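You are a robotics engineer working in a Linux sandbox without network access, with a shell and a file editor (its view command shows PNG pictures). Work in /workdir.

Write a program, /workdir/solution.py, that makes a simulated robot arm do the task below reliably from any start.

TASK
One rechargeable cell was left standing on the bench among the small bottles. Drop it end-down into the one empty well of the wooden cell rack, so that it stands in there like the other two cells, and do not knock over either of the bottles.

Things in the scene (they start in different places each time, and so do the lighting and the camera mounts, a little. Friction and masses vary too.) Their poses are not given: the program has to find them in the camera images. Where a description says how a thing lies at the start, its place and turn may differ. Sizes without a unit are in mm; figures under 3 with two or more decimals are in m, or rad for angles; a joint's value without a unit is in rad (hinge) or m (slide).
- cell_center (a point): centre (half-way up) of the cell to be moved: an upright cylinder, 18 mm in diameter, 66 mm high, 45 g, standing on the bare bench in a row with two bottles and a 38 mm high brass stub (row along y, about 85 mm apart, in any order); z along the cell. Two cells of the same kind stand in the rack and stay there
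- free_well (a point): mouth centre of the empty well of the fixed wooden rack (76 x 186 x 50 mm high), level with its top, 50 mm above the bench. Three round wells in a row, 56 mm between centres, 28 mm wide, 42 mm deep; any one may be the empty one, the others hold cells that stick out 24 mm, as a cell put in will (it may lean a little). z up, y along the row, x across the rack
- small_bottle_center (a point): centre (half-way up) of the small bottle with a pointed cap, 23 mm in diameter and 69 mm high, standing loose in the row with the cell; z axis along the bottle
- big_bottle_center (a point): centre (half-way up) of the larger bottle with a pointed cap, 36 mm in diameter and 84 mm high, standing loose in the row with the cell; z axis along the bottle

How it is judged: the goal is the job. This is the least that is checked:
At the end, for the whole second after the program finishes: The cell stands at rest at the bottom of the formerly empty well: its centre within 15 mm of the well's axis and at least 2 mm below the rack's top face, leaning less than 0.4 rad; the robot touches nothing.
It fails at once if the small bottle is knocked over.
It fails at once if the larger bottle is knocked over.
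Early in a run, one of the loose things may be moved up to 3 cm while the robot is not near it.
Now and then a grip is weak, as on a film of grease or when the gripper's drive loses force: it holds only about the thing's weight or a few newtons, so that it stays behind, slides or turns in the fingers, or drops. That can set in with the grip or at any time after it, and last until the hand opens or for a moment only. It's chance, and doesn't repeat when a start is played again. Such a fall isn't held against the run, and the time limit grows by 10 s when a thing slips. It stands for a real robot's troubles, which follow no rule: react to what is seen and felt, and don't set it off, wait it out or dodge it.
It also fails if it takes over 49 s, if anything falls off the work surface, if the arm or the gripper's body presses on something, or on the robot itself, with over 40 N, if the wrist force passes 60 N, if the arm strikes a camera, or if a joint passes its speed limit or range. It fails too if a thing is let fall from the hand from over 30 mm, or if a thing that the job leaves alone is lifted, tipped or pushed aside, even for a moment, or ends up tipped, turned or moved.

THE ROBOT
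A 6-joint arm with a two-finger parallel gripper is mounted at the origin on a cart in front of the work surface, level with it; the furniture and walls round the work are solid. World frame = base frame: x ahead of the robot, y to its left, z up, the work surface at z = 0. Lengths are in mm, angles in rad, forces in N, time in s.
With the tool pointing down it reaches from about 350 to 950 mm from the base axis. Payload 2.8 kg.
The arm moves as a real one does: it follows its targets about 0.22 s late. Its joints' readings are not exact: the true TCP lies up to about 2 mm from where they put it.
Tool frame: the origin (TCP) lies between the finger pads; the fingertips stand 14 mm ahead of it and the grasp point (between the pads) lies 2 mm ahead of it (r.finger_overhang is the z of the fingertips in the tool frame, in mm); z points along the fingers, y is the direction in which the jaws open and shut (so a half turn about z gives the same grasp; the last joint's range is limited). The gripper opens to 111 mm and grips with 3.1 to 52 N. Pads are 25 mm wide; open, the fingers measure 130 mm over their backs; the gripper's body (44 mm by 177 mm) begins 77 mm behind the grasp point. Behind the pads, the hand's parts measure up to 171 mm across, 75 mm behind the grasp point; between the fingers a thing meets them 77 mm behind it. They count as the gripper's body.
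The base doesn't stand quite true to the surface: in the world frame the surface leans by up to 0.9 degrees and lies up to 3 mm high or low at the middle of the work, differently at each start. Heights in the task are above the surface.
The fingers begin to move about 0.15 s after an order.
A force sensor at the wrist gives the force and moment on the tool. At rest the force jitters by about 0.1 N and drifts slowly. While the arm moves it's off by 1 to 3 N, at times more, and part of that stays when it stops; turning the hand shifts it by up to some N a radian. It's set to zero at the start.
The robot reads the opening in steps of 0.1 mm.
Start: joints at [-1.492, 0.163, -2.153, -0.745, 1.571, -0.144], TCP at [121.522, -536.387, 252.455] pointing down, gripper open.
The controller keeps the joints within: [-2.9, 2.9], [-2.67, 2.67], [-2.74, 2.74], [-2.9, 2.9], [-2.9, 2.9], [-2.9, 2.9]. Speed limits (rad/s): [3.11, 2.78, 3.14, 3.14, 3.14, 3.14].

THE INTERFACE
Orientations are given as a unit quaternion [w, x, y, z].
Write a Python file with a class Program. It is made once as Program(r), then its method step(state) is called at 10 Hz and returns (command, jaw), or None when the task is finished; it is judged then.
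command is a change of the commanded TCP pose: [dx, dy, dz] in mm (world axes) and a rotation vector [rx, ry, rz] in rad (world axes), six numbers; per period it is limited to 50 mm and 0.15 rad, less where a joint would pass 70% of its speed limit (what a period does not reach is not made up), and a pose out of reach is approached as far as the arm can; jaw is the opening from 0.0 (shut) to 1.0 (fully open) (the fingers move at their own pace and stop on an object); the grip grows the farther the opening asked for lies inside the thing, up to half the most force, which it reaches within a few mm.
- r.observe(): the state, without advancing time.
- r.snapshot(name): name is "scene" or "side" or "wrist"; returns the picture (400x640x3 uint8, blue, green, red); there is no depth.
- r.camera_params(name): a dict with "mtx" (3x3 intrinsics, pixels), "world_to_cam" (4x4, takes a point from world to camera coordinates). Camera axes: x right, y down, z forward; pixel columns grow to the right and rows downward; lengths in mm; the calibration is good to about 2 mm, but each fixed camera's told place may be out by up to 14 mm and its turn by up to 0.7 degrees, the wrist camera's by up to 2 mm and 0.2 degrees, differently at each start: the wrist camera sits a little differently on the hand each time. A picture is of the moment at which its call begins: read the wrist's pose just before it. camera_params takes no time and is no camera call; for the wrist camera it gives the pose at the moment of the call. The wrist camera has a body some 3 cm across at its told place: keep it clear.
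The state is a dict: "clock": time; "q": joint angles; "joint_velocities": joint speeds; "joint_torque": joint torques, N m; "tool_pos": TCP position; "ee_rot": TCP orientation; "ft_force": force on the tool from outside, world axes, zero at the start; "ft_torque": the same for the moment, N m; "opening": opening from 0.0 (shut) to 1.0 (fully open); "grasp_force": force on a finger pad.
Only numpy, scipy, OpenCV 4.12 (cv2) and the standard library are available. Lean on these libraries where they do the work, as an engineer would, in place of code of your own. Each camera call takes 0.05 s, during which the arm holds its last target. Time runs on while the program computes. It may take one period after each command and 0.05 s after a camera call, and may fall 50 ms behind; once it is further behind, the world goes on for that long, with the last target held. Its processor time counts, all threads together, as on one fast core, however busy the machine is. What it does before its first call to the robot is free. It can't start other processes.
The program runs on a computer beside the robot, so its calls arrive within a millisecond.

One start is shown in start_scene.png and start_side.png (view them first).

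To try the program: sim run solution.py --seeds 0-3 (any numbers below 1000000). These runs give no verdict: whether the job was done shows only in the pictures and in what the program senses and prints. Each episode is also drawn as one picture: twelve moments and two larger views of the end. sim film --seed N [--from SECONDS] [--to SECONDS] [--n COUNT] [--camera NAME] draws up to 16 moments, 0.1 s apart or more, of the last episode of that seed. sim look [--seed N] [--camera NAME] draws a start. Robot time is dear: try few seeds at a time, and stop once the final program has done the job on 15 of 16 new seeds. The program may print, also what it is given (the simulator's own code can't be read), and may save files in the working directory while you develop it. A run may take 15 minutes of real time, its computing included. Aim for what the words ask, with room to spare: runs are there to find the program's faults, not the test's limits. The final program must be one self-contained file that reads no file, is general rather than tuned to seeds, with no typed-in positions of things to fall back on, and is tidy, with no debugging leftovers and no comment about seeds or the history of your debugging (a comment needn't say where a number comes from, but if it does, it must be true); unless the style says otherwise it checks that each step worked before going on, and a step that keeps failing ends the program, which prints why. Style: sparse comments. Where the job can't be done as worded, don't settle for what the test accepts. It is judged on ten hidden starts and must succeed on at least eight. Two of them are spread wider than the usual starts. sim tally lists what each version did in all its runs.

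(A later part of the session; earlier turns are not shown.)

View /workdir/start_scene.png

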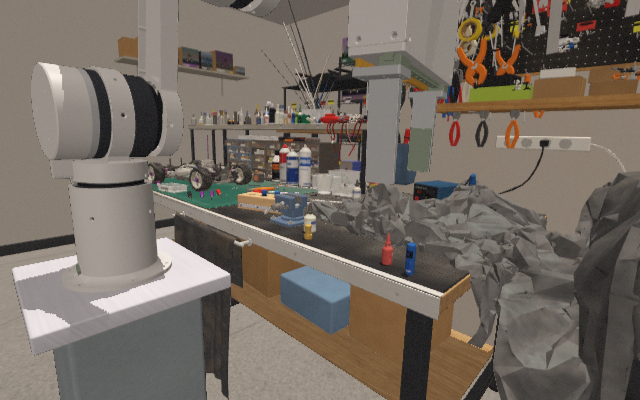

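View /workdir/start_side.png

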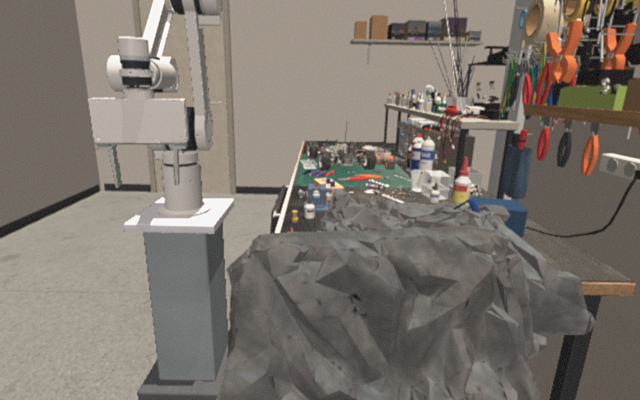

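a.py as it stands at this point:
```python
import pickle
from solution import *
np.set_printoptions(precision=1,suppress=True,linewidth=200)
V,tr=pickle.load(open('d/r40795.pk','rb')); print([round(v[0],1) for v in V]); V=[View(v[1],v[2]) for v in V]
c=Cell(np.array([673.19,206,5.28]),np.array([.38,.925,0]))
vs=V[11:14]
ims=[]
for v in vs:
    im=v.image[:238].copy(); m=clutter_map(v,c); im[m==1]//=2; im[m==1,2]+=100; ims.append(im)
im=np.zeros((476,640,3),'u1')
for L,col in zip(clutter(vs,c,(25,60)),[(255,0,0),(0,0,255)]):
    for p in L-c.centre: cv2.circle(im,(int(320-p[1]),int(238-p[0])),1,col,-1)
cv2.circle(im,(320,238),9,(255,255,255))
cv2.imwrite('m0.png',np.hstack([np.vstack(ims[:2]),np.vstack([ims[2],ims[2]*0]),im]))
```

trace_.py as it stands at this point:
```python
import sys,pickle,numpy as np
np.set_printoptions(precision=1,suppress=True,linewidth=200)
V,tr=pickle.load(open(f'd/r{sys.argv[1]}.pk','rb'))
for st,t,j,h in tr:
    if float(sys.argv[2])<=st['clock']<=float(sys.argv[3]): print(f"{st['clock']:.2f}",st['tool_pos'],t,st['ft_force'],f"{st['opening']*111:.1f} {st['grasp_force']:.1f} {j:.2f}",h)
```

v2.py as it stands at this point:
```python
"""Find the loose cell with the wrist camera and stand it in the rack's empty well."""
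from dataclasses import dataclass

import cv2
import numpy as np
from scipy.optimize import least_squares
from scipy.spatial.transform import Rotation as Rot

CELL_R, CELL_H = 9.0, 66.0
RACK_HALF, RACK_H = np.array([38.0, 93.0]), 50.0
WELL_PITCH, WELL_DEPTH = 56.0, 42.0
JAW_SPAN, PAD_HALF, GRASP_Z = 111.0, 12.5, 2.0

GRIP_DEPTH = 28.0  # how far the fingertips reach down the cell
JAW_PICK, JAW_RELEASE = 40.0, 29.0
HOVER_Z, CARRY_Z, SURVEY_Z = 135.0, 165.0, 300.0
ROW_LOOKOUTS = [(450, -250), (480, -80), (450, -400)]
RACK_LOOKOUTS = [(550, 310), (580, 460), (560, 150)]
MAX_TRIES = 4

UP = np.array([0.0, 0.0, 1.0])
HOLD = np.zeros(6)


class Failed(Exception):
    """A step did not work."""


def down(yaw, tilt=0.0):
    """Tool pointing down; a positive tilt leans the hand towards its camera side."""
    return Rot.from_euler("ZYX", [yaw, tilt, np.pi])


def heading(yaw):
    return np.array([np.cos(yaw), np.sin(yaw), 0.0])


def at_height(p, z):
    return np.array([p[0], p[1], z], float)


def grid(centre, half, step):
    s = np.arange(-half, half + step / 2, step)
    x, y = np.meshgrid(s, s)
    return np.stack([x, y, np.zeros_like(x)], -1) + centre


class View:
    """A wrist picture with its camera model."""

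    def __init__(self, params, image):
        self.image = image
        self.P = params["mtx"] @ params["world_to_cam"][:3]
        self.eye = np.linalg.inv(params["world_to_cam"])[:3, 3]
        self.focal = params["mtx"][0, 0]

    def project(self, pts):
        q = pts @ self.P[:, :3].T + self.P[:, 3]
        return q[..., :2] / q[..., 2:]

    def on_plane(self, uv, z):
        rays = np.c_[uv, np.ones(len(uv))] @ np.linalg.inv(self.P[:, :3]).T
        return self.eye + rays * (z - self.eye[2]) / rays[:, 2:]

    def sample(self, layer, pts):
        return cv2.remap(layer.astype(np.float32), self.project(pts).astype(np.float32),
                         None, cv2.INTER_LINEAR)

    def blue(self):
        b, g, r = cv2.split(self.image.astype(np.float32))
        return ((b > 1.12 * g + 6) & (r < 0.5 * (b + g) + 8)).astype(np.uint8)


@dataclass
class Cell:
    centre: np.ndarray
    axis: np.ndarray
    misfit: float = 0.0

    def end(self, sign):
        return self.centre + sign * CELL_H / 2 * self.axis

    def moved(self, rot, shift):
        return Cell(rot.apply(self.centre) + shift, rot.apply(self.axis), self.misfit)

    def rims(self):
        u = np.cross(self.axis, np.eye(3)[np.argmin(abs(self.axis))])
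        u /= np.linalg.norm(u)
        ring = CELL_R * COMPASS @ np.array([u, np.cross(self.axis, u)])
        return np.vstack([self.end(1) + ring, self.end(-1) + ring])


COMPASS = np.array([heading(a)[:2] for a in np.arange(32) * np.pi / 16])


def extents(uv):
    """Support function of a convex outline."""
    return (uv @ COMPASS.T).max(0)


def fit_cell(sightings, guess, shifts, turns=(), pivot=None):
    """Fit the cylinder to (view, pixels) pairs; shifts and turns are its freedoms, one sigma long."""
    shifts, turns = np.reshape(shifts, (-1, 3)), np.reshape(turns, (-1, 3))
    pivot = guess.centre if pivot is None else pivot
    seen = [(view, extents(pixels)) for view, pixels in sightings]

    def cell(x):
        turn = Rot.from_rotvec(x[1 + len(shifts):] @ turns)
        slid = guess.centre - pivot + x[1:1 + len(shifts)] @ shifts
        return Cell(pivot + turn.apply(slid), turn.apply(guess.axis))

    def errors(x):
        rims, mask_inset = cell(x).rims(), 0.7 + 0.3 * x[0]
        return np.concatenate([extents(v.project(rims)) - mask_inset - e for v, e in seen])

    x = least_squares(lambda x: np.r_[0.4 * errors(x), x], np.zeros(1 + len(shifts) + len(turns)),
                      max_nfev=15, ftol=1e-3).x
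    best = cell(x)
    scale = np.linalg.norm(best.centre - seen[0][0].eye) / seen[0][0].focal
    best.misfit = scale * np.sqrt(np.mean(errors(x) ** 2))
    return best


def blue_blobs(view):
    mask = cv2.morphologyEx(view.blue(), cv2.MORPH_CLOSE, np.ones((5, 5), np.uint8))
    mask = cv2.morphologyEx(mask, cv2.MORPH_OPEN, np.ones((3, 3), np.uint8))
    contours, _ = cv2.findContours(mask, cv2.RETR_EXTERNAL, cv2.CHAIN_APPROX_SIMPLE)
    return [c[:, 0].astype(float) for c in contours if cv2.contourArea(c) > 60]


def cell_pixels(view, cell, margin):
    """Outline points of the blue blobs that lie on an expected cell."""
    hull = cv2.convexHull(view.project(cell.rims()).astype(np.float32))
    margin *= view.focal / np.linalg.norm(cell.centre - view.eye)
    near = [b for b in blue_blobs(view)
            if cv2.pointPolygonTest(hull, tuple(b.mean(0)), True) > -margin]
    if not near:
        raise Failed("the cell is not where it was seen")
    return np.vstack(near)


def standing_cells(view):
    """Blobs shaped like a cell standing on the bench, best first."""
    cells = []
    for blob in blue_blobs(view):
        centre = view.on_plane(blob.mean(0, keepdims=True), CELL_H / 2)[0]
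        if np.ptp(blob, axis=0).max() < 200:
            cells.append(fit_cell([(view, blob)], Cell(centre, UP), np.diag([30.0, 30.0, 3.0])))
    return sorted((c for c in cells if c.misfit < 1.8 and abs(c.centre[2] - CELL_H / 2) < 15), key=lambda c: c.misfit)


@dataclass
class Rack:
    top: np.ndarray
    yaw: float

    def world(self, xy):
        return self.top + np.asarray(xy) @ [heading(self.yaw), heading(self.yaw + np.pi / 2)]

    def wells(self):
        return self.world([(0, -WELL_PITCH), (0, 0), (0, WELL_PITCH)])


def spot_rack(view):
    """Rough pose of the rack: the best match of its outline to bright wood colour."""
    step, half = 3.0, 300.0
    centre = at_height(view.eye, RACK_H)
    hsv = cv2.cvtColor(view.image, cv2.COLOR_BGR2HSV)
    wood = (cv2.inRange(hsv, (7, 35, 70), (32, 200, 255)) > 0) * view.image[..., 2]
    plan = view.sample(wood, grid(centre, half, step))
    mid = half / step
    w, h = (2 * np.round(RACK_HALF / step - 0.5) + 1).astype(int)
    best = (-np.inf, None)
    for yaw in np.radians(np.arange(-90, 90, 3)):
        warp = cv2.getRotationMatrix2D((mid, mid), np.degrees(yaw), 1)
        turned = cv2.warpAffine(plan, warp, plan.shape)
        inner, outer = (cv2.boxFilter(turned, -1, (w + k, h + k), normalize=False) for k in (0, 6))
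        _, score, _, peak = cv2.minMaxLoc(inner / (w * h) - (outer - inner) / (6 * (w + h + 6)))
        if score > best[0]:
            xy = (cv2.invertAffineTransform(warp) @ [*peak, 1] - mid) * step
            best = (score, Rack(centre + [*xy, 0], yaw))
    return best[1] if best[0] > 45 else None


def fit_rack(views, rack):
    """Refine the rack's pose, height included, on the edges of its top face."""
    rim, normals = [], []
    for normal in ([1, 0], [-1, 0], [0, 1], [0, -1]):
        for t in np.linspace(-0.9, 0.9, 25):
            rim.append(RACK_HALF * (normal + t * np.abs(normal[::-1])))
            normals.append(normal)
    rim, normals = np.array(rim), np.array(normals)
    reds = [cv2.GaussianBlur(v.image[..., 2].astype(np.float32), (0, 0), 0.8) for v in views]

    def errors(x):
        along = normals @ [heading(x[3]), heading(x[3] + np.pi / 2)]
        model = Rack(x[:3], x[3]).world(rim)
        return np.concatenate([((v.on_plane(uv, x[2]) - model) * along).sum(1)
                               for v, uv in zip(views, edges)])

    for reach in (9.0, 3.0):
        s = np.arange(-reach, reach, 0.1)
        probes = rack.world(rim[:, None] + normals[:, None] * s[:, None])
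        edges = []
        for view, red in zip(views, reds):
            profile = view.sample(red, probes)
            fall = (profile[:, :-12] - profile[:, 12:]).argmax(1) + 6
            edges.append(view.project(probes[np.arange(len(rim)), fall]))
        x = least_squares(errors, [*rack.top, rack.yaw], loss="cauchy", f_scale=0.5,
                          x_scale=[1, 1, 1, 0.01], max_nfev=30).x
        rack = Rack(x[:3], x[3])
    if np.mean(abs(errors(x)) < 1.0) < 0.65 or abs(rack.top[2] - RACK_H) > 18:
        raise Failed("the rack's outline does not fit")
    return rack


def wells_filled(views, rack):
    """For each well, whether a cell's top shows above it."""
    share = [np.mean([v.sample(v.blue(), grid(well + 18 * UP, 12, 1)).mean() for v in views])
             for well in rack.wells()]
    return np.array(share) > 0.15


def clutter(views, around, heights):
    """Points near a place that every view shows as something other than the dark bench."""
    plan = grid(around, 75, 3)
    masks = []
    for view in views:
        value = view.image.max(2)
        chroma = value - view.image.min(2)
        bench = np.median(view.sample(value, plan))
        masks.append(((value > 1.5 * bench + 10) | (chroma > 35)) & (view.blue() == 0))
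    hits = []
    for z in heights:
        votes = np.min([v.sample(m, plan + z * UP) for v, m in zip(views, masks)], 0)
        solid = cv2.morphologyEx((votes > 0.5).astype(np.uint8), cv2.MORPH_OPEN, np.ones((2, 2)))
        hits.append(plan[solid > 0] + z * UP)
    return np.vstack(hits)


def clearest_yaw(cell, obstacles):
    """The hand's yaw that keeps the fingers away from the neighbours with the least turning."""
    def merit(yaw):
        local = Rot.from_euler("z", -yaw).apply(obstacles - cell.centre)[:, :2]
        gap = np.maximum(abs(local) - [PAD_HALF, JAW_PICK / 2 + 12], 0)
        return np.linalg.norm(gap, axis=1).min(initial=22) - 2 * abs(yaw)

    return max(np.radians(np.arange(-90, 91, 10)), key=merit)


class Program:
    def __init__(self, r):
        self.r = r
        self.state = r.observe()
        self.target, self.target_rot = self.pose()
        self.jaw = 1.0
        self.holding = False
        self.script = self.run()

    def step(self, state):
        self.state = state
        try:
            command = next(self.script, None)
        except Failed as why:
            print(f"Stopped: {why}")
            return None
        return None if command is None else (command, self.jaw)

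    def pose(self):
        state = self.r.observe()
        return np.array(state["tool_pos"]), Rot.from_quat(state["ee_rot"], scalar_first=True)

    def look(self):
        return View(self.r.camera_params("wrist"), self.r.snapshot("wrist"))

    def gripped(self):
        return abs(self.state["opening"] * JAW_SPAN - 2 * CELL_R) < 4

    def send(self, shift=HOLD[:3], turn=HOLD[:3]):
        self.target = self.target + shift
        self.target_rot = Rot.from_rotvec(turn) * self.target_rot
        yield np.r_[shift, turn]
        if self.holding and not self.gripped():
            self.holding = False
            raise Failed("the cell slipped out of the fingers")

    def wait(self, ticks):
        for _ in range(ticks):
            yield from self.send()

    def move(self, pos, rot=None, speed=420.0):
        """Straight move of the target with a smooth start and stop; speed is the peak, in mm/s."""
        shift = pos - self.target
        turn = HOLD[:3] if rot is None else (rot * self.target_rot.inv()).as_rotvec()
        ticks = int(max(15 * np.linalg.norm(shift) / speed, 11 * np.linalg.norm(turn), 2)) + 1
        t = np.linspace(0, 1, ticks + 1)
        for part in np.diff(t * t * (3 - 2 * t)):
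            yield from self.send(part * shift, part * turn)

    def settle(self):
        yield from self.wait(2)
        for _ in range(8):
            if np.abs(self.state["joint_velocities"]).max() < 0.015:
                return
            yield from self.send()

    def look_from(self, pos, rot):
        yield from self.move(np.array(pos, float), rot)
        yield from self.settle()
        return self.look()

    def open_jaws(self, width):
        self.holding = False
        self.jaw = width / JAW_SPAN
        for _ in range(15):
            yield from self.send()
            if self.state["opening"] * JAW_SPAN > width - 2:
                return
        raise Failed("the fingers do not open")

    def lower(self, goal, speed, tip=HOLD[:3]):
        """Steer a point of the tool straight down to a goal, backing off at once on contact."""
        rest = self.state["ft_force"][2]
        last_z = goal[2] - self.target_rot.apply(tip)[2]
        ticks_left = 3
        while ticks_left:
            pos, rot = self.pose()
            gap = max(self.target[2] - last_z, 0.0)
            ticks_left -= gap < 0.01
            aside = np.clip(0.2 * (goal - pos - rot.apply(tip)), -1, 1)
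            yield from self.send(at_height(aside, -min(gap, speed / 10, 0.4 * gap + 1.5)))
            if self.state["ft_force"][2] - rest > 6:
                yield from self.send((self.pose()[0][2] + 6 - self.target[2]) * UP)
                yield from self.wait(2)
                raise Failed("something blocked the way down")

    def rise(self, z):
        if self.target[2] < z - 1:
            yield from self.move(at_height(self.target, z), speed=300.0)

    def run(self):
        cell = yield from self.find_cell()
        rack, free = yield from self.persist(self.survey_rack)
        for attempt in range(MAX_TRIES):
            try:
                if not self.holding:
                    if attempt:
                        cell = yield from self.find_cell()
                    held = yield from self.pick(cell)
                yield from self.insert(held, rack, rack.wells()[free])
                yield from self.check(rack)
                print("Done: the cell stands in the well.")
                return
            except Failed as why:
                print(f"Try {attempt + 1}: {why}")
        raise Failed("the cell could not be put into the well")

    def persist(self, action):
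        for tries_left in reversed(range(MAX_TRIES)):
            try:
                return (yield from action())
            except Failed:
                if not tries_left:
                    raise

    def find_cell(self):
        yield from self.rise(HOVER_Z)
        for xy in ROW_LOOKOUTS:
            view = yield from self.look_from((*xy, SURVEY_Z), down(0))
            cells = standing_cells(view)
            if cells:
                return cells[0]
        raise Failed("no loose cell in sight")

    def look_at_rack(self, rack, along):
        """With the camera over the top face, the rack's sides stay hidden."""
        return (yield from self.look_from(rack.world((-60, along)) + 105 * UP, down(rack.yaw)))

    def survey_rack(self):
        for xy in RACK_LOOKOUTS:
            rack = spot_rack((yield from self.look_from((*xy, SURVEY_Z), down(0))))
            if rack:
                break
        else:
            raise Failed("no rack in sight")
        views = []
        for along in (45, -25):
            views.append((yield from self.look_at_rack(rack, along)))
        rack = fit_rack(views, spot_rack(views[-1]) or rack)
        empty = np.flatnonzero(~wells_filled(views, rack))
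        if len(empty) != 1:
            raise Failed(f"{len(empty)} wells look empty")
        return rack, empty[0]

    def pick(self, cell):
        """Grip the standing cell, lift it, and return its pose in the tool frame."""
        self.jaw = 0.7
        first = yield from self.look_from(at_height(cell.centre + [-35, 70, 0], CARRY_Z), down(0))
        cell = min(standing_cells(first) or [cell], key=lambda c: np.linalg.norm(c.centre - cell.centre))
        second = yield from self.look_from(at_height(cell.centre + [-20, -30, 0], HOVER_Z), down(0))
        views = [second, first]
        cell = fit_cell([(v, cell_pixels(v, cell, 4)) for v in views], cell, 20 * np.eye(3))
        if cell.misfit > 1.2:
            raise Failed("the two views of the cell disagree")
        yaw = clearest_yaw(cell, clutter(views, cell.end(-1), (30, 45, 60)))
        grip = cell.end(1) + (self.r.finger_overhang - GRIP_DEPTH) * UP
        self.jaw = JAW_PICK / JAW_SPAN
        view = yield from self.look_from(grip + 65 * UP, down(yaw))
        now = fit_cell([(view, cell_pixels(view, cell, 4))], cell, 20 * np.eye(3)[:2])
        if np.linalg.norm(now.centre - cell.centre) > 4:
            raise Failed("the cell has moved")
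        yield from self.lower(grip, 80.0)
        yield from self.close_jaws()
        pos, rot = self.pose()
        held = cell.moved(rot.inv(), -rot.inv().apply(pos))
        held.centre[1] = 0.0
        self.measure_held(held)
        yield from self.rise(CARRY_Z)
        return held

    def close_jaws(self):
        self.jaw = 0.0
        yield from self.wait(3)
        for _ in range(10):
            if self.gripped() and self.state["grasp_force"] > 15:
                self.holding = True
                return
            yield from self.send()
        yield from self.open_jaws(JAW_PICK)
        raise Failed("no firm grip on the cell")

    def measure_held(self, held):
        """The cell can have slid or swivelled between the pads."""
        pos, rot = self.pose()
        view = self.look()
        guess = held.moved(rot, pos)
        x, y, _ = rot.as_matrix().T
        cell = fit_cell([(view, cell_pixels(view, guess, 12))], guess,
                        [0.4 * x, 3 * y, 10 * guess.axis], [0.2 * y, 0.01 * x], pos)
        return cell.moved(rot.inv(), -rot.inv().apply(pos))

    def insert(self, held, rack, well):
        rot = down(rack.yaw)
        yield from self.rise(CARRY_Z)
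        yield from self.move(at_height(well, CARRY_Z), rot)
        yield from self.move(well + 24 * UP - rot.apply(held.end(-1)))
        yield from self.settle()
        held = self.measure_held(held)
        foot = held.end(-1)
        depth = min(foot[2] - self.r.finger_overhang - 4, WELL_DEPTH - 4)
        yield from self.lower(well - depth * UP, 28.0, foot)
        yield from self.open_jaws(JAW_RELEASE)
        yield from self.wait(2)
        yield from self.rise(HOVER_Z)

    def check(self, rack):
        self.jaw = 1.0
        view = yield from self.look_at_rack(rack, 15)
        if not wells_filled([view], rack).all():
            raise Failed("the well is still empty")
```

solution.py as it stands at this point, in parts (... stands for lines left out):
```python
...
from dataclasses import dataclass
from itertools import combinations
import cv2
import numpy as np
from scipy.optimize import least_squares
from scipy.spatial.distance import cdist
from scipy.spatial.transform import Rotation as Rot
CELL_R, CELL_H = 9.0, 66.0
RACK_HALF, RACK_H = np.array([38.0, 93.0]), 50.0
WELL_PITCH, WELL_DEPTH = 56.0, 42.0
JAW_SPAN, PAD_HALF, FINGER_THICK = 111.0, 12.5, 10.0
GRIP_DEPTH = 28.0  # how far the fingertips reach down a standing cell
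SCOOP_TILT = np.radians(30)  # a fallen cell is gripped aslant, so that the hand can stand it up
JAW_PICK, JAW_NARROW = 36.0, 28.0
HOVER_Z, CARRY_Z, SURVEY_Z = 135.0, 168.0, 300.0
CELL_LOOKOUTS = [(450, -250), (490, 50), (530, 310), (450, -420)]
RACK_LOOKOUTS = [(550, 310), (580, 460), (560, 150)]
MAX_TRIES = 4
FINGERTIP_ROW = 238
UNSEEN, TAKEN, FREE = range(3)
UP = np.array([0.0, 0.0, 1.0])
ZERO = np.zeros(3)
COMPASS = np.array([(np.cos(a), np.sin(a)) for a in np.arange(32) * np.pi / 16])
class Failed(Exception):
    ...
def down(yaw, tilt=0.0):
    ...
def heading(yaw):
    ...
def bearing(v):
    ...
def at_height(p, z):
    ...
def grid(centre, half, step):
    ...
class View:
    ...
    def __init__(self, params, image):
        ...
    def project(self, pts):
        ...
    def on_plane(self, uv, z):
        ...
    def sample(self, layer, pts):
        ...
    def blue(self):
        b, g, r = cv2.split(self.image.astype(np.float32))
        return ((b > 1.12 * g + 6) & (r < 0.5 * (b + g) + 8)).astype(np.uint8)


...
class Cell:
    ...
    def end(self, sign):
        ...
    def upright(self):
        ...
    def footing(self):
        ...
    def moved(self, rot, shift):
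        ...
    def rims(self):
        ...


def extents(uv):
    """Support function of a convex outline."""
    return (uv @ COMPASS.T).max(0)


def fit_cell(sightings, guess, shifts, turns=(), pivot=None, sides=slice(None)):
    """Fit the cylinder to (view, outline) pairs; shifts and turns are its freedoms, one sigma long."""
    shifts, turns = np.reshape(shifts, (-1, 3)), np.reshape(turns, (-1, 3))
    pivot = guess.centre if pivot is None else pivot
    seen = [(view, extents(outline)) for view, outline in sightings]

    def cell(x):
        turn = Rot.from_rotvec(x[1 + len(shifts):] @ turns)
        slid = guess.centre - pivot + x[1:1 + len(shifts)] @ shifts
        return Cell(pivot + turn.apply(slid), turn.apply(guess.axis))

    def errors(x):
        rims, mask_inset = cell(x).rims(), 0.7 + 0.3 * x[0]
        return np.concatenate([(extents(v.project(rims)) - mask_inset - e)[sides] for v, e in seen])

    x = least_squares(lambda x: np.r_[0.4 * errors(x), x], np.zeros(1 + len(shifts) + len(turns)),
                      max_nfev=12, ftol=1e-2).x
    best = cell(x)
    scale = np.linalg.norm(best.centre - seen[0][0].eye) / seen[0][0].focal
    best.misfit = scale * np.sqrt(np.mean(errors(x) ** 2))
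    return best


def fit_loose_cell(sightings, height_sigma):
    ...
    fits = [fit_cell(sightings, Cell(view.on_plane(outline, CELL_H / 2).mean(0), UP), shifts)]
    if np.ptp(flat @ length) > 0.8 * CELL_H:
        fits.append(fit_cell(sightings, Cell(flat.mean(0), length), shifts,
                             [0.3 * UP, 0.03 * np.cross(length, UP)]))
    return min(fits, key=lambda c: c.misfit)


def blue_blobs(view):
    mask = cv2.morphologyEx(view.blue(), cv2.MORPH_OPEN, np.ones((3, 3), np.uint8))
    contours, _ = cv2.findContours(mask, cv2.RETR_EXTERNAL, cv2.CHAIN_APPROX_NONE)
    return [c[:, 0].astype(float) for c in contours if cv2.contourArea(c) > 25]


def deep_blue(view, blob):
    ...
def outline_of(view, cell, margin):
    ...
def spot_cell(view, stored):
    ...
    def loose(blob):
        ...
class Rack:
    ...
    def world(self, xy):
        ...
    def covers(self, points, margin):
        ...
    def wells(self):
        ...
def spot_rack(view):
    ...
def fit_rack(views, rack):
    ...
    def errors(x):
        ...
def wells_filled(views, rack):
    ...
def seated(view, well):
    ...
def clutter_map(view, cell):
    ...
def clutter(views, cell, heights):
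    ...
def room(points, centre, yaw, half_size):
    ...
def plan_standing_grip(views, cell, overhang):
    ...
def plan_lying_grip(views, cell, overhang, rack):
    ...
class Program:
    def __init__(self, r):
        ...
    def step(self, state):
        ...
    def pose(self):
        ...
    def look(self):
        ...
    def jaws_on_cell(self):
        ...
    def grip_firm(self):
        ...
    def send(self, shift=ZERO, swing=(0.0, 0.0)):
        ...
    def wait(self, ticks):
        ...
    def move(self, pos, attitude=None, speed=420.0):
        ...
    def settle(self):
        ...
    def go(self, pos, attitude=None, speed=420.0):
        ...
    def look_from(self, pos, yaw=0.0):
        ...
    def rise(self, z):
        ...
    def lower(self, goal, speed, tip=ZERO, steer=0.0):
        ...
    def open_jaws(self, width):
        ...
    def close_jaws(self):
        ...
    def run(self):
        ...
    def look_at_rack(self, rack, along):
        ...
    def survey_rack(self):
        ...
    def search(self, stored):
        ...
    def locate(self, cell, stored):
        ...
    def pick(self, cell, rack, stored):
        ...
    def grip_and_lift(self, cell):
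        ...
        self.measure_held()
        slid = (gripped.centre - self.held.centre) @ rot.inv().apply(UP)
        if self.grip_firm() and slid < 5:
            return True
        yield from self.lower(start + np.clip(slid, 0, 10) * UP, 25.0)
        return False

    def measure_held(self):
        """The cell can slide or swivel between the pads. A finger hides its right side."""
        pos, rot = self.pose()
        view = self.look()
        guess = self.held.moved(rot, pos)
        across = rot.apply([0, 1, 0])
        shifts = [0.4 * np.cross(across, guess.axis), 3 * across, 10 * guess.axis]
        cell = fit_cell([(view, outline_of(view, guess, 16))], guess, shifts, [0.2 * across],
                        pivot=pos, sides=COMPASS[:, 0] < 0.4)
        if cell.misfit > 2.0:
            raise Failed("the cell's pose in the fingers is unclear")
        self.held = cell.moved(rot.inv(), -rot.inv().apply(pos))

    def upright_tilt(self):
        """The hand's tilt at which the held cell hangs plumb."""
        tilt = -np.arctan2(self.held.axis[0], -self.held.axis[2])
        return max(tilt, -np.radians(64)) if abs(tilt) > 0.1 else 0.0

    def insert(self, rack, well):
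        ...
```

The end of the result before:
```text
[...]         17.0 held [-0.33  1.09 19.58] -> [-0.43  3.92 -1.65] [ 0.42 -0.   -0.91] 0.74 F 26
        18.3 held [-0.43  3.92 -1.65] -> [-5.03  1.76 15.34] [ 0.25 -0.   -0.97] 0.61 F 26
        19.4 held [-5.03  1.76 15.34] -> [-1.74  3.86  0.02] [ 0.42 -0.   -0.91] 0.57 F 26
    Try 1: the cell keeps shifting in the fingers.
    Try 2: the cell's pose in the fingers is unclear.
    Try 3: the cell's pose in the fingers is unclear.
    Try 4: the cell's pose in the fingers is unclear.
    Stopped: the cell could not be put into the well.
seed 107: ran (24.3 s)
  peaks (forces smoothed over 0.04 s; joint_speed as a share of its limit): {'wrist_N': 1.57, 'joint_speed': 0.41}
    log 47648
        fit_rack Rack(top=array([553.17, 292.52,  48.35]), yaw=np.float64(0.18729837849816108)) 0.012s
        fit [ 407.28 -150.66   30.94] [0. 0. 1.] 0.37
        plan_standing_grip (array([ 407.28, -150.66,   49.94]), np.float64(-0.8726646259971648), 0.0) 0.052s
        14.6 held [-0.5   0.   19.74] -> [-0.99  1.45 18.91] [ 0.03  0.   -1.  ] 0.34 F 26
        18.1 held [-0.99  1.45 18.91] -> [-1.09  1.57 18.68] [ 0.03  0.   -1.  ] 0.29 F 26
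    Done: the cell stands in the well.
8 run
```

```bash
cd /workdir; cat > a.py <<'E'
import pickle
from solution import *
out=[]
for f,ts in [(20318,[14.4]),(31015,[17.0,18.3,19.4]),(53254,[16.9]),(60421,[17.6])]:
    V,tr=pickle.load(open(f'd/r{f}.pk','rb'))
    for t in ts:
        v=min(V,key=lambda v:abs(v[0]-t)); v=View(v[1],v[2])
        im=cv2.resize(v.image,None,fx=3,fy=3,interpolation=cv2.INTER_CUBIC)
        for b in blue_blobs(v):
            m=cv2.mean(v.image,cv2.fillPoly(np.zeros((400,640),'u1'),[b.astype('i4')],1)); print(f,t,b.mean(0).round(),len(b),round(m[0]/m[1],2))
            for u in b: cv2.circle(im,tuple(((u+.5)*3).astype(int)),1,(0,255,0),-1)
        out.append(im[500:1200,600:1200])
cv2.imwrite('m.png',np.vstack([np.hstack(out[:3]),np.hstack(out[3:])]))
E
python3 a.py | grep -v "1\.[12][0-9]*$"
```

View /workdir/m.png

```text
20318 14.4 [273. 336.] 65 1.42
20318 14.4 [284. 294.] 155 1.63
20318 14.4 [289. 250.] 189 1.66
31015 17.0 [285. 295.] 156 1.52
31015 17.0 [197. 240.] 73 1.34
31015 17.0 [ 96. 236.] 83 1.42
31015 18.3 [193. 287.] 101 1.43
31015 18.3 [ 84. 288.] 113 1.46
31015 18.3 [284. 293.] 159 1.45
31015 18.3 [300. 253.] 27 1.33
31015 19.4 [285. 296.] 154 1.51
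31015 19.4 [196. 262.] 86 1.41
31015 19.4 [ 94. 262.] 90 1.45
53254 16.9 [290. 272.] 281 1.55
53254 16.9 [197. 234.] 83 1.3
53254 16.9 [395. 234.] 83 1.41
60421 17.6 [287. 273.] 229 1.44
60421 17.6 [ 96. 232.] 85 1.43
60421 17.6 [198. 225.] 113 1.4
```

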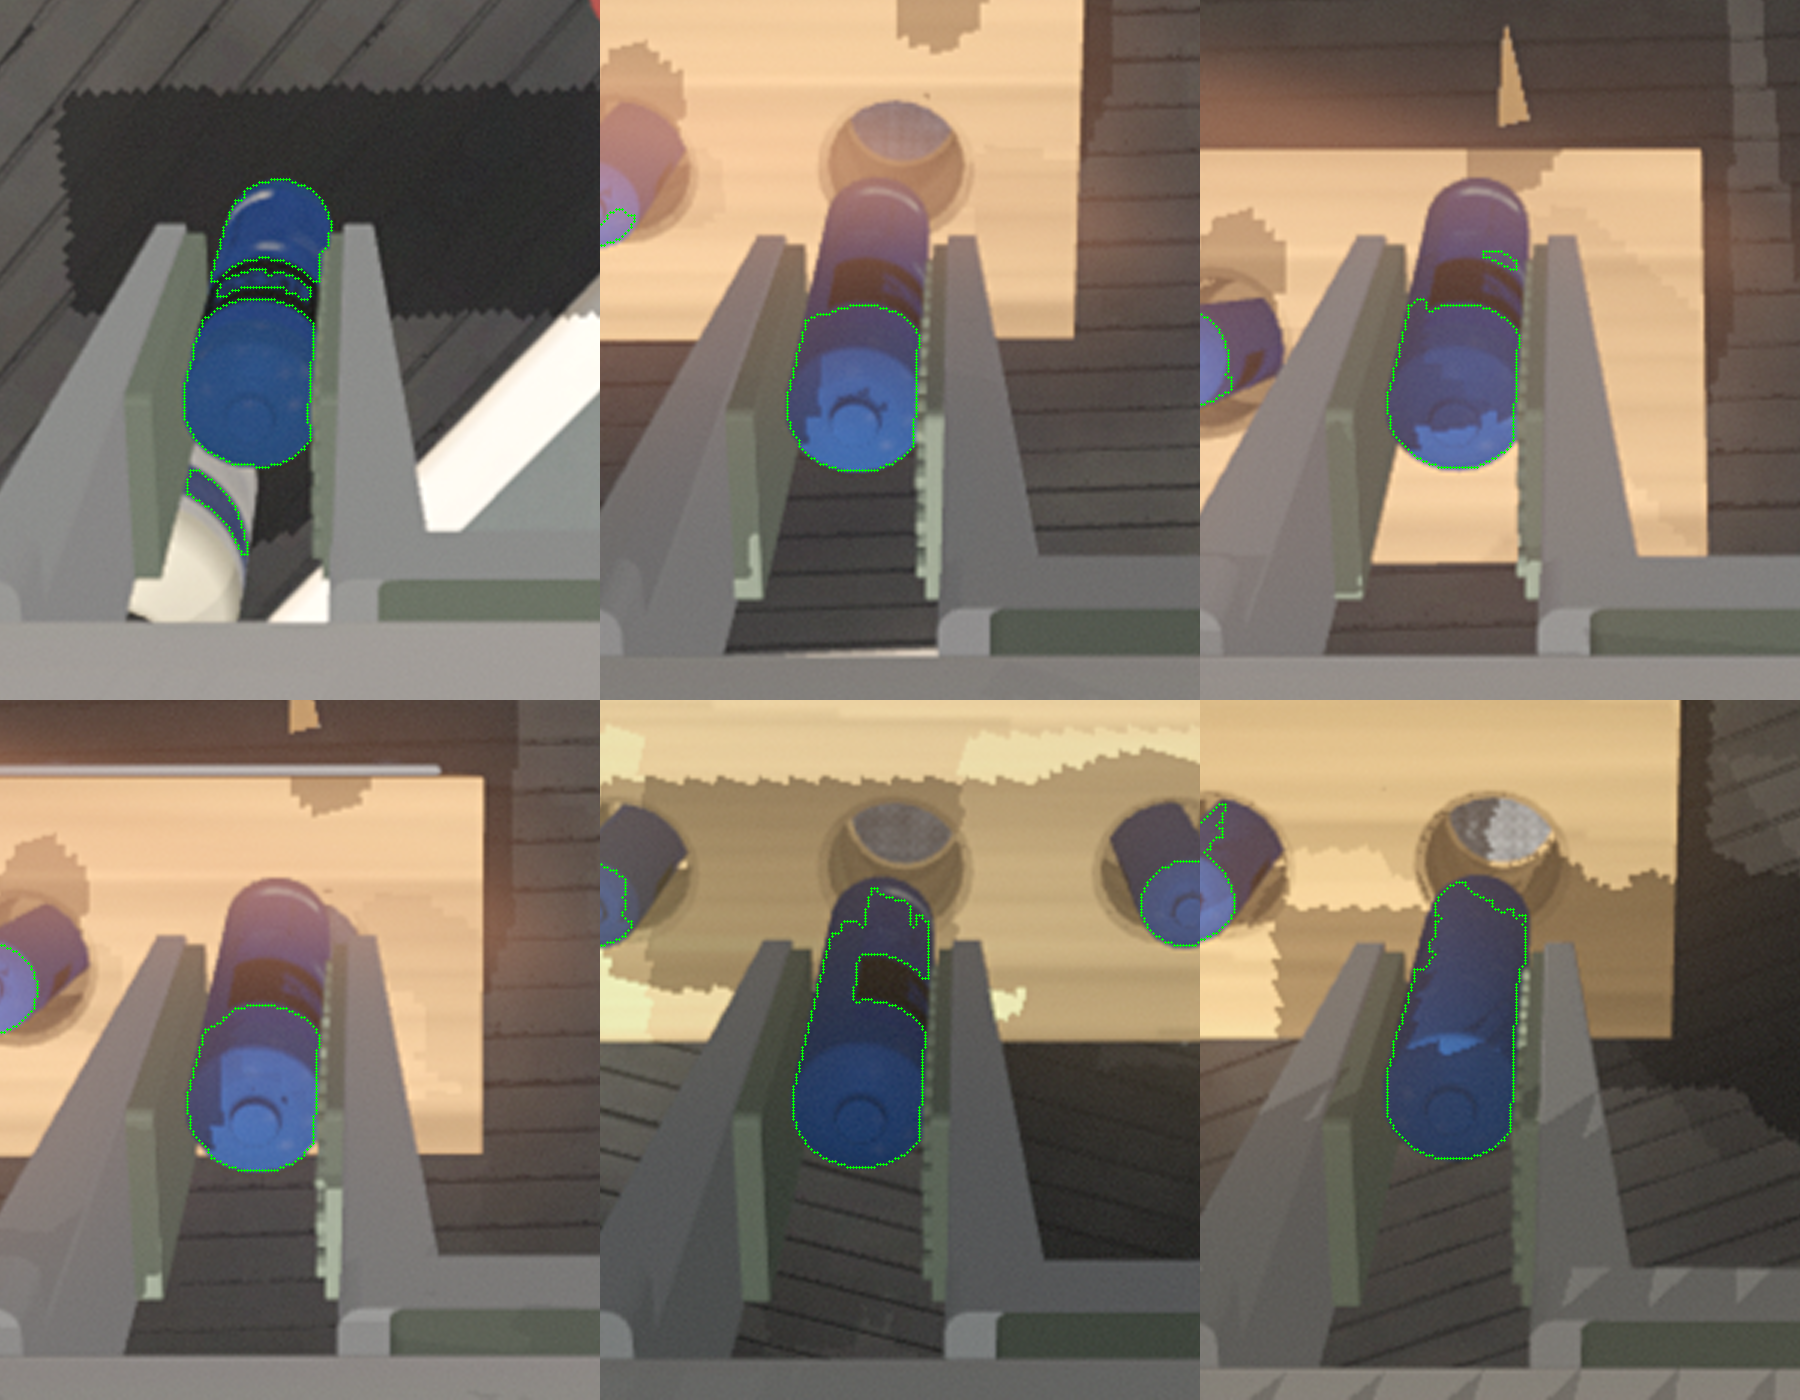

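```bash
cd /workdir; python3 - <<'E'
s=open('solution.py').read()
s=s.replace('''        b, g, r = cv2.split(self.image.astype(np.float32))
        return ((b > 1.12 * g + 6) & (r < 0.5 * (b + g) + 8)).astype(np.uint8)
''','''        """Blue pixels, allowing for the warm veil that glare from the wood lays over them."""
        b, g, r = cv2.split(self.image.astype(np.float32))
        veil = np.maximum(r - g, 0)
        return ((b + 0.6 * veil > 1.12 * g + 6) & (r < b + 30)).astype(np.uint8)
''')
s=s.replace('''def fit_cell(sightings, guess, shifts, turns=(), pivot=None, sides=slice(None)):''','''def fit_cell(sightings, guess, shifts, turns=()):''')
s=s.replace('''    pivot = guess.centre if pivot is None else pivot
''','')
s=s.replace('''        slid = guess.centre - pivot + x[1:1 + len(shifts)] @ shifts
        return Cell(pivot + turn.apply(slid), turn.apply(guess.axis))''','''        return Cell(guess.centre + x[1:1 + len(shifts)] @ shifts, turn.apply(guess.axis))''')
s=s.replace("[(extents(v.project(rims)) - mask_inset - e)[sides] for","[extents(v.project(rims)) - mask_inset - e for")
s=s.replace('''def blue_blobs(view):''','''def track_held(view, held, pos, rot):
    """Match the outline of a cell that may have slid and swivelled between the pads; tool frame."""
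    b, g, r = cv2.split(cv2.GaussianBlur(view.image.astype(np.float32), (0, 0), 0.8))
    blueness = b - 0.5 * (g + r)
    normals = COMPASS[COMPASS[:, 0] < 0.4]  # a finger hides the right side
    across = np.array([0.0, 1.0, 0.0])
    best = np.array([9.0, 0.0, 0.0])  # slide, side shift, swivel
    for span, counts in (((19, 3, 0.36), (21, 5, 25)), ((2, 1.2, 0.03), (9, 7, 9))):
        axes = [np.linspace(-s, s, n) for s, n in zip(span, counts)]
        trials = best + np.stack(np.meshgrid(*axes), -1).reshape(-1, 3)
        shifts = trials[:, :2] @ [-held.axis, across]
        turns = Rot.from_rotvec(trials[:, 2:] * across)
        rims = (held.rims() + shifts[:, None]) @ (rot * turns).inv().as_matrix() + pos
        uv = view.project(rims).astype(np.float32)
        edge = np.take_along_axis(uv, (normals.astype(np.float32) @ uv.swapaxes(1, 2)).argmax(2)[..., None], 1)
        inner, outer = (cv2.remap(blueness, (edge + k * normals).astype(np.float32), None, cv2.INTER_LINEAR)
                        for k in (-2.2, 1.8))
        match = np.tanh((inner - outer) / 30).mean(1)
        i = np.argmax(match - abs(trials) @ [0.003, 0.003, 0.3])
        best = trials[i]
    if match[i] < 0.35:
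        raise Failed("the cell's pose in the fingers is unclear")
    return Cell(held.centre, held.axis, match[i]).moved(turns[i], turns[i].apply(shifts[i]))


def blue_blobs(view):''')
a=s.index('    def measure_held'); b=s.index('    def upright_tilt')
s=s[:a]+'''    def measure_held(self):
        pos, rot = self.pose()
        self.held = track_held(self.look(), self.held, pos, rot)

'''+s[b:]
open('solution.py','w').write(s)
E
cat > a.py <<'E'
import pickle,time
from solution import *
np.set_printoptions(precision=2,suppress=True,linewidth=200)
out=[]
U=Cell(np.array([-.2,0,19.7]),-UP); L=Cell(np.array([-8.2,0,19.9]),np.array([.866,0,-.5]))
for f,ts,h in [(20318,[14.4,18.2],U),(31015,[14.3,17.0,18.3,19.4],U),(53254,[13.5,16.9],U),(60421,[17.6],U),(16589,[13.8,22.8,26.6],U),(2,[15.1,20.1],U),(64507,[13.7,17.6],U),(47648,[18.1],U),(61522,[27.6,31.7],L),(21075,[30.9,36.2],L)]:
    V,tr=pickle.load(open(f'd/r{f}.pk','rb'))
    for t in ts:
        w=min(V,key=lambda v:abs(v[0]-t)); v=View(w[1],w[2]); R=Rot.from_quat(w[4])
        t0=time.process_time(); c=track_held(v,h,w[3],R); print(f,t,c.centre,c.axis,c.end(-1),round(c.misfit,2),round(time.process_time()-t0,3))
        im=cv2.resize(v.image,None,fx=3,fy=3,interpolation=cv2.INTER_CUBIC)
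        for b in blue_blobs(v):
            for u in b: cv2.circle(im,tuple(((u+.5)*3).astype(int)),0,(0,255,0),-1)
        for u in v.project(c.moved(R,w[3]).rims()): cv2.circle(im,tuple(((u+.5)*3).astype(int)),1,(0,0,255),-1)
        out.append(im[620:1080,730:1000])
cv2.imwrite('m.png',np.vstack([np.hstack(out[i:i+7]) for i in (0,7,14)]))
E
python3 a.py
```

View /workdir/m.png

```text
20318 14.4 [-0.82  0.8  20.58] [ 0.03  0.   -1.  ] [-1.81  0.8  53.57] 0.94 0.057
20318 18.2 [-0.98  0.7  20.68] [ 0.04  0.   -1.  ] [-2.21  0.7  53.65] 0.97 0.03
31015 14.3 [-0.5   1.1  19.69] [ 0.01  0.   -1.  ] [-0.99  1.1  52.69] 0.87 0.032
31015 17.0 [-0.65  1.1  20.19] [ 0.02  0.   -1.  ] [-1.4   1.1  53.18] 0.8 0.025
31015 18.3 [-0.65  1.1  20.09] [ 0.02  0.   -1.  ] [-1.39  1.1  53.08] 0.9 0.027
31015 19.4 [-0.65  1.1  20.19] [ 0.02  0.   -1.  ] [-1.4   1.1  53.18] 0.84 0.028
53254 13.5 [-0.67  1.5  21.09] [ 0.02  0.   -1.  ] [-1.42  1.5  54.08] 0.87 0.026
53254 16.9 [-0.67  1.5  21.09] [ 0.02  0.   -1.  ] [-1.42  1.5  54.08] 0.9 0.029
60421 17.6 [-0.69  0.8  21.99] [ 0.02  0.   -1.  ] [-1.44  0.8  54.98] 0.92 0.025
16589 13.8 [-1.09  0.4  29.58] [ 0.03  0.   -1.  ] [-2.08  0.4  62.57] 0.93 0.033
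16589 22.8 [-0.8   0.4  20.08] [ 0.03  0.   -1.  ] [-1.79  0.4  53.07] 0.88 0.03
16589 26.6 [-0.95  0.4  20.08] [ 0.04  0.   -1.  ] [-2.19  0.4  53.06] 0.93 0.029
2 15.1 [-0.92  1.5  19.18] [ 0.04  0.   -1.  ] [-2.16  1.5  52.16] 0.94 0.026
2 20.1 [-0.87  2.3  11.07] [ 0.06  0.   -1.  ] [-2.84  2.3  44.01] 0.89 0.029
64507 13.7 [-0.82  2.6  20.58] [ 0.03  0.   -1.  ] [-1.81  2.6  53.57] 0.94 0.025
64507 17.6 [-0.99  2.6  21.08] [ 0.04  0.   -1.  ] [-2.23  2.6  54.05] 0.9 0.029
47648 18.1 [-0.9   1.9  18.68] [ 0.04  0.   -1.  ] [-2.14  1.9  51.66] 0.97 0.029
61522 27.6 [-14.78  -1.1   23.7 ] [ 0.87  0.   -0.5 ] [-43.36  -1.1   40.2 ] 0.99 0.028
61522 31.7 [-14.7   -1.1   23.65] [ 0.87  0.   -0.5 ] [-43.27  -1.1   40.15] 1.0 0.028
21075 30.9 [-12.62   0.8   22.45] [ 0.87  0.   -0.5 ] [-41.19   0.8   38.95] 0.97 0.028
21075 36.2 [-12.88   0.4   22.8 ] [ 0.86  0.   -0.51] [-41.33   0.4   39.51] 0.99 0.027
```

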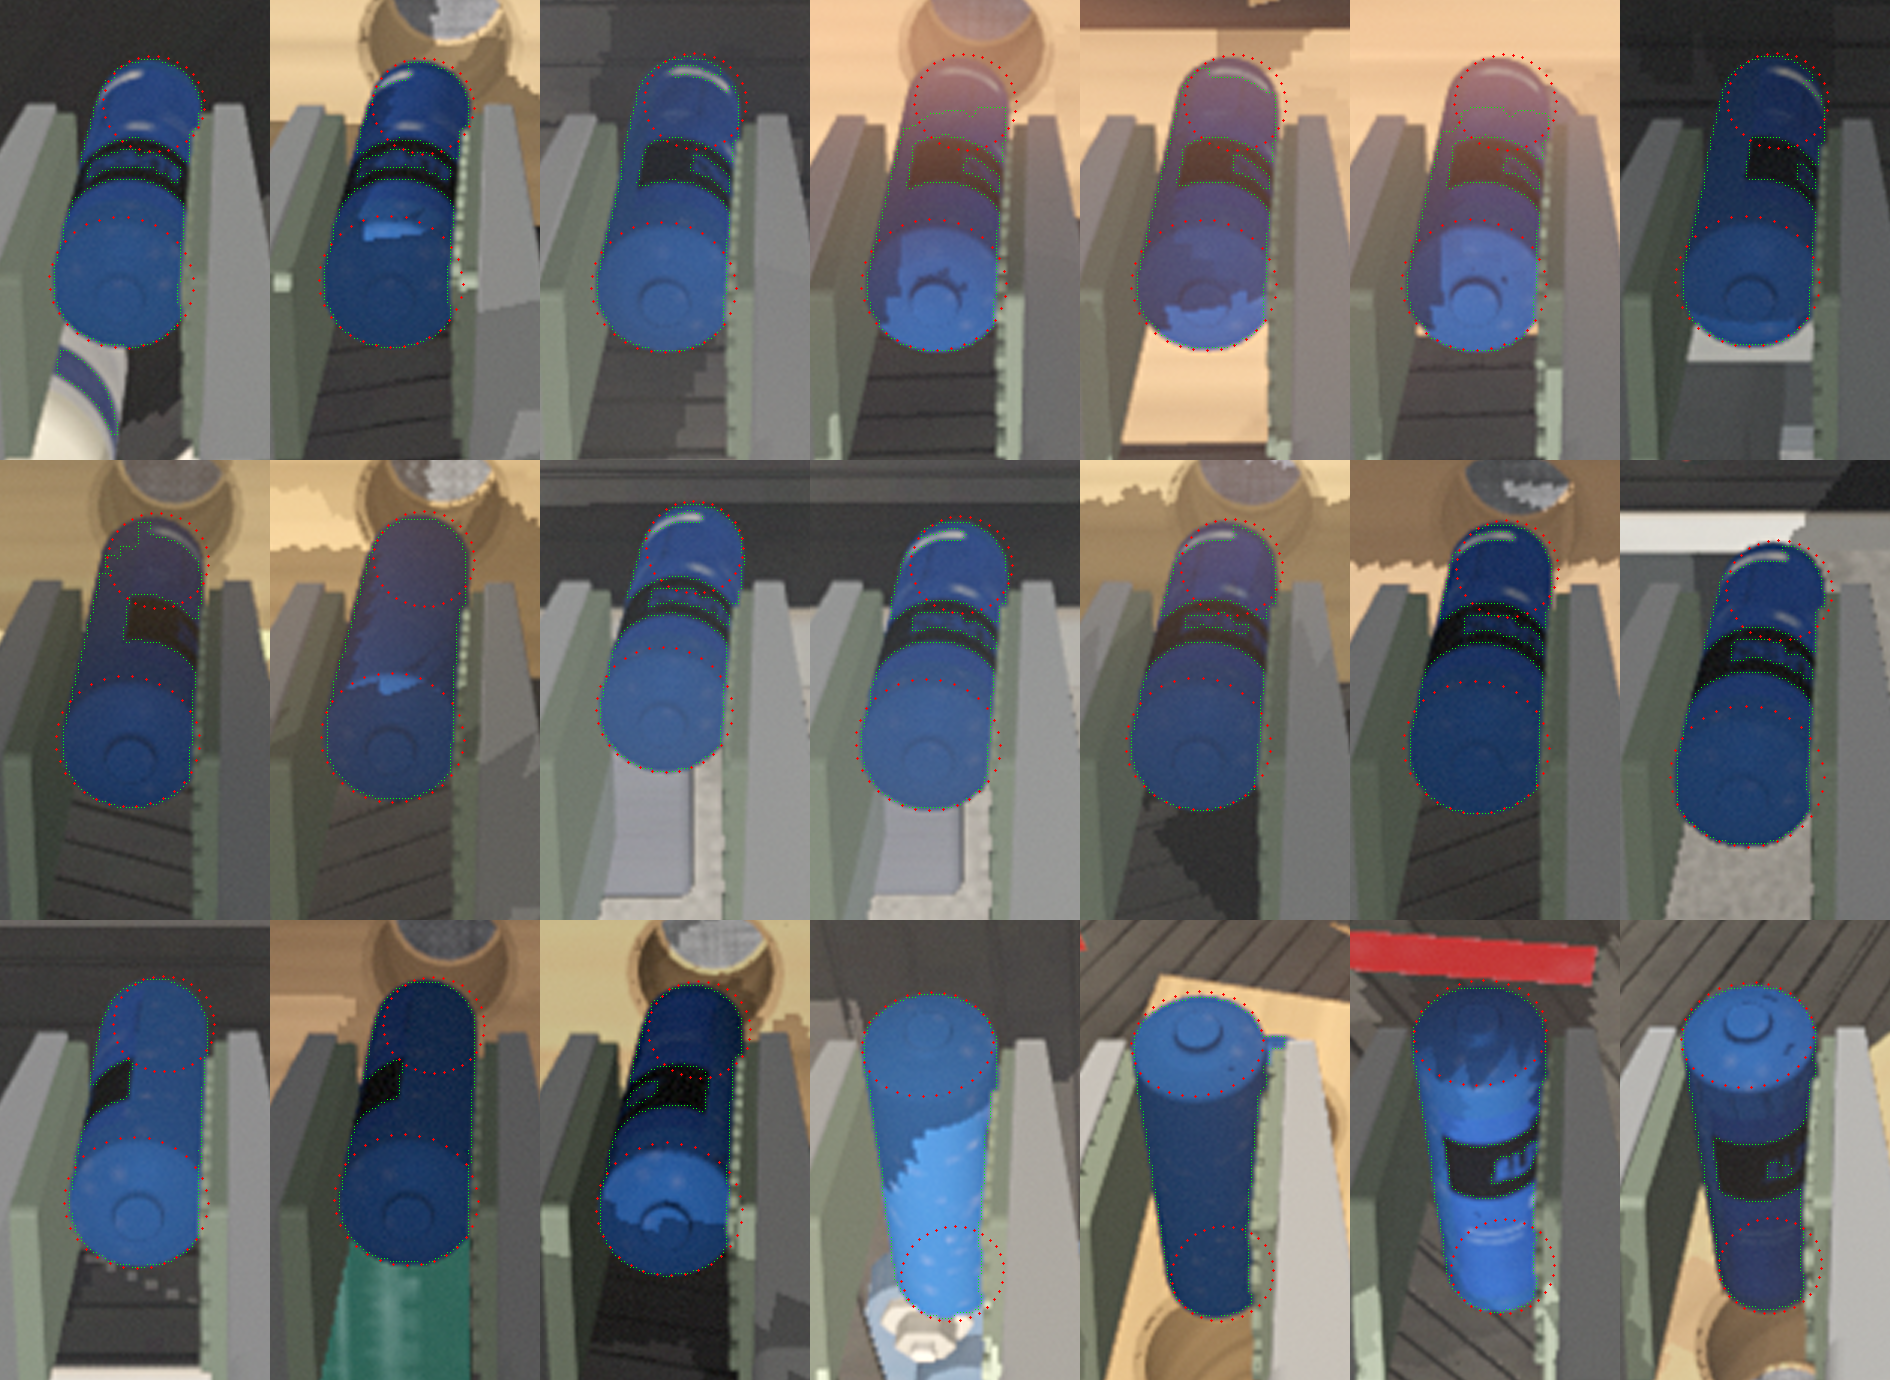

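```bash
cd /workdir; cat > a.py <<'E'
import pickle,time
from solution import *
import solution as S
np.set_printoptions(precision=2,suppress=True,linewidth=200)
st=np.array([[0,0,50.],[0,0,50.]])
for f,idx in [(61522,[9,10,11]),(21075,[11,12,13]),(60421,[4,5,6]),(53254,[4,5,6]),(64507,[4,5,6]),(20318,[4,5,6])]:
    V,tr=pickle.load(open(f'd/r{f}.pk','rb')); vs=[View(V[i][1],V[i][2]) for i in idx]
    S.CELL_R,S.CELL_H=9.,66.
    c=fit_loose_cell([(v,spot_cell(v,st)[1]) for v in vs[:2]],20); sg=[(v,outline_of(v,c,6)) for v in vs]
    print(f,c.centre,c.misfit,fit_loose_cell(sg,20).centre)
    def res(x):
        S.CELL_R,S.CELL_H=x[3],x[4]
        k=Cell(x[:3],Rot.from_euler('z',x[5]).apply(c.axis))
        return np.concatenate([extents(v.project(k.rims()))-.5-extents(o) for v,o in sg])
    r=least_squares(res,[*c.centre,9,66,0]); print('  ',r.x,np.std(r.fun))
E
python3 a.py; python3 trace_.py 21075 29 31
```

```text
61522 [514.08 -49.8    5.62] 0.7775092558700839 [514.03 -49.69   5.75]
   [514.33 -49.7    7.68   8.63  64.05  -0.  ] 0.7642772491727972
21075 [669.94 202.72   5.31] 0.9810077415314798 [670.2  202.93   7.37]
   [670.46 202.75   9.05   8.36  63.26   0.  ] 0.8398532648909518
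60421 [ 473.26 -293.65   31.47] 0.3791842196522355 [ 473.22 -293.49   31.48]
   [ 473.28 -293.52   33.1     9.22   59.22    0.  ] 0.4028833445348539
53254 [ 415.06 -157.57   27.64] 0.3485368572533695 [ 415.1  -157.44   27.57]
   [ 415.08 -157.44   28.2     9.34   61.53    0.  ] 0.3749696953021487
64507 [ 451.62 -151.81   34.47] 0.34887461678375425 [ 451.61 -151.69   34.08]
   [ 451.59 -151.69   35.05    9.42   60.07    0.  ] 0.28979840811302465
20318 [ 428.58 -218.56   25.95] 0.35896465991383913 [ 428.3  -218.53   25.9 ]
   [ 428.29 -218.52   26.8     9.53   59.65    0.  ] 0.5346043401543424
29.05 [677.2 217.6  26.4] [677.3 218.2  17.2] [ 4.5  2.  -0.1] 28.0 0.0 0.25 False
29.15 [677.2 217.6  22.7] [677.3 218.2  17.2] [ 4.4  2.6 -0.9] 28.0 0.0 0.25 False
29.25 [677.2 217.6  20.2] [677.3 218.2  17.2] [ 3.7  1.3 -1.4] 28.0 0.0 0.25 False
29.35 [677.3 217.6  18.8] [677.3 218.2  17.2] [2.1 1.1 5.3] 28.0 3.1 0.25 False
29.45 [677.4 217.6  18.6] [677.3 218.2  20.6] [0.3 0.7 7.3] 28.0 3.9 0.25 False
29.55 [677.4 217.6  18.6] [677.3 218.2  20.6] [-0.2  0.5  7. ] 28.0 3.8 0.25 False
29.65 [677.4 217.6  18.7] [677.3 218.2  20.6] [-0.3  0.8  6.9] 28.0 3.8 0.25 False
29.75 [677.4 217.6  18.6] [677.3 218.2  20.6] [-0.2  0.4  6.9] 28.0 3.8 0.25 False
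29.85 [677.4 217.6  18.7] [677.3 218.2  20.6] [-0.4  0.7  6.9] 28.0 3.8 0.00 False
29.95 [677.4 217.6  18.6] [677.3 218.2  20.6] [-0.3  0.5  7. ] 28.0 3.8 0.00 False
30.05 [677.5 217.7  18.7] [677.3 218.2  20.6] [2.5 2.2 6. ] 25.3 3.3 0.00 False
30.15 [677.5 217.6  18.7] [677.3 218.2  23.2] [5.7 1.7 4.6] 17.4 30.7 0.00 True
30.25 [677.5 217.6  18.7] [677.3 218.2  28. ] [6.  1.5 4.6] 17.3 30.9 0.00 True
30.35 [677.5 217.6  18.7] [677.3 218.2  30.6] [6.2 1.4 4.7] 17.3 30.9 0.00 True
30.45 [677.4 217.7  19.4] [677.3 218.2  30.6] [ 5.2  2.  -1.7] 17.4 26.0 0.00 True
30.55 [676.8 217.5  22.9] [677.3 218.2  30.6] [ 3.5  1.8 -1.7] 17.4 26.0 0.00 True
30.65 [677.6 217.7  28. ] [677.3 218.2  30.6] [ 4.7  2.1 -0.8] 17.4 26.0 0.00 True
30.75 [677.9 217.8  30.7] [677.3 218.2  30.6] [ 4.6  1.7 -0.4] 17.4 26.0 0.00 True
30.85 [677.7 217.8  31.1] [677.3 218.2  33. ] [ 4.3  2.  -1.2] 17.4 26.0 0.00 True
31.00 [677.4 217.7  30.9] [677.3 218.2  39.4] [ 4.1  1.7 -1.6] 17.4 26.0 0.00 True
```

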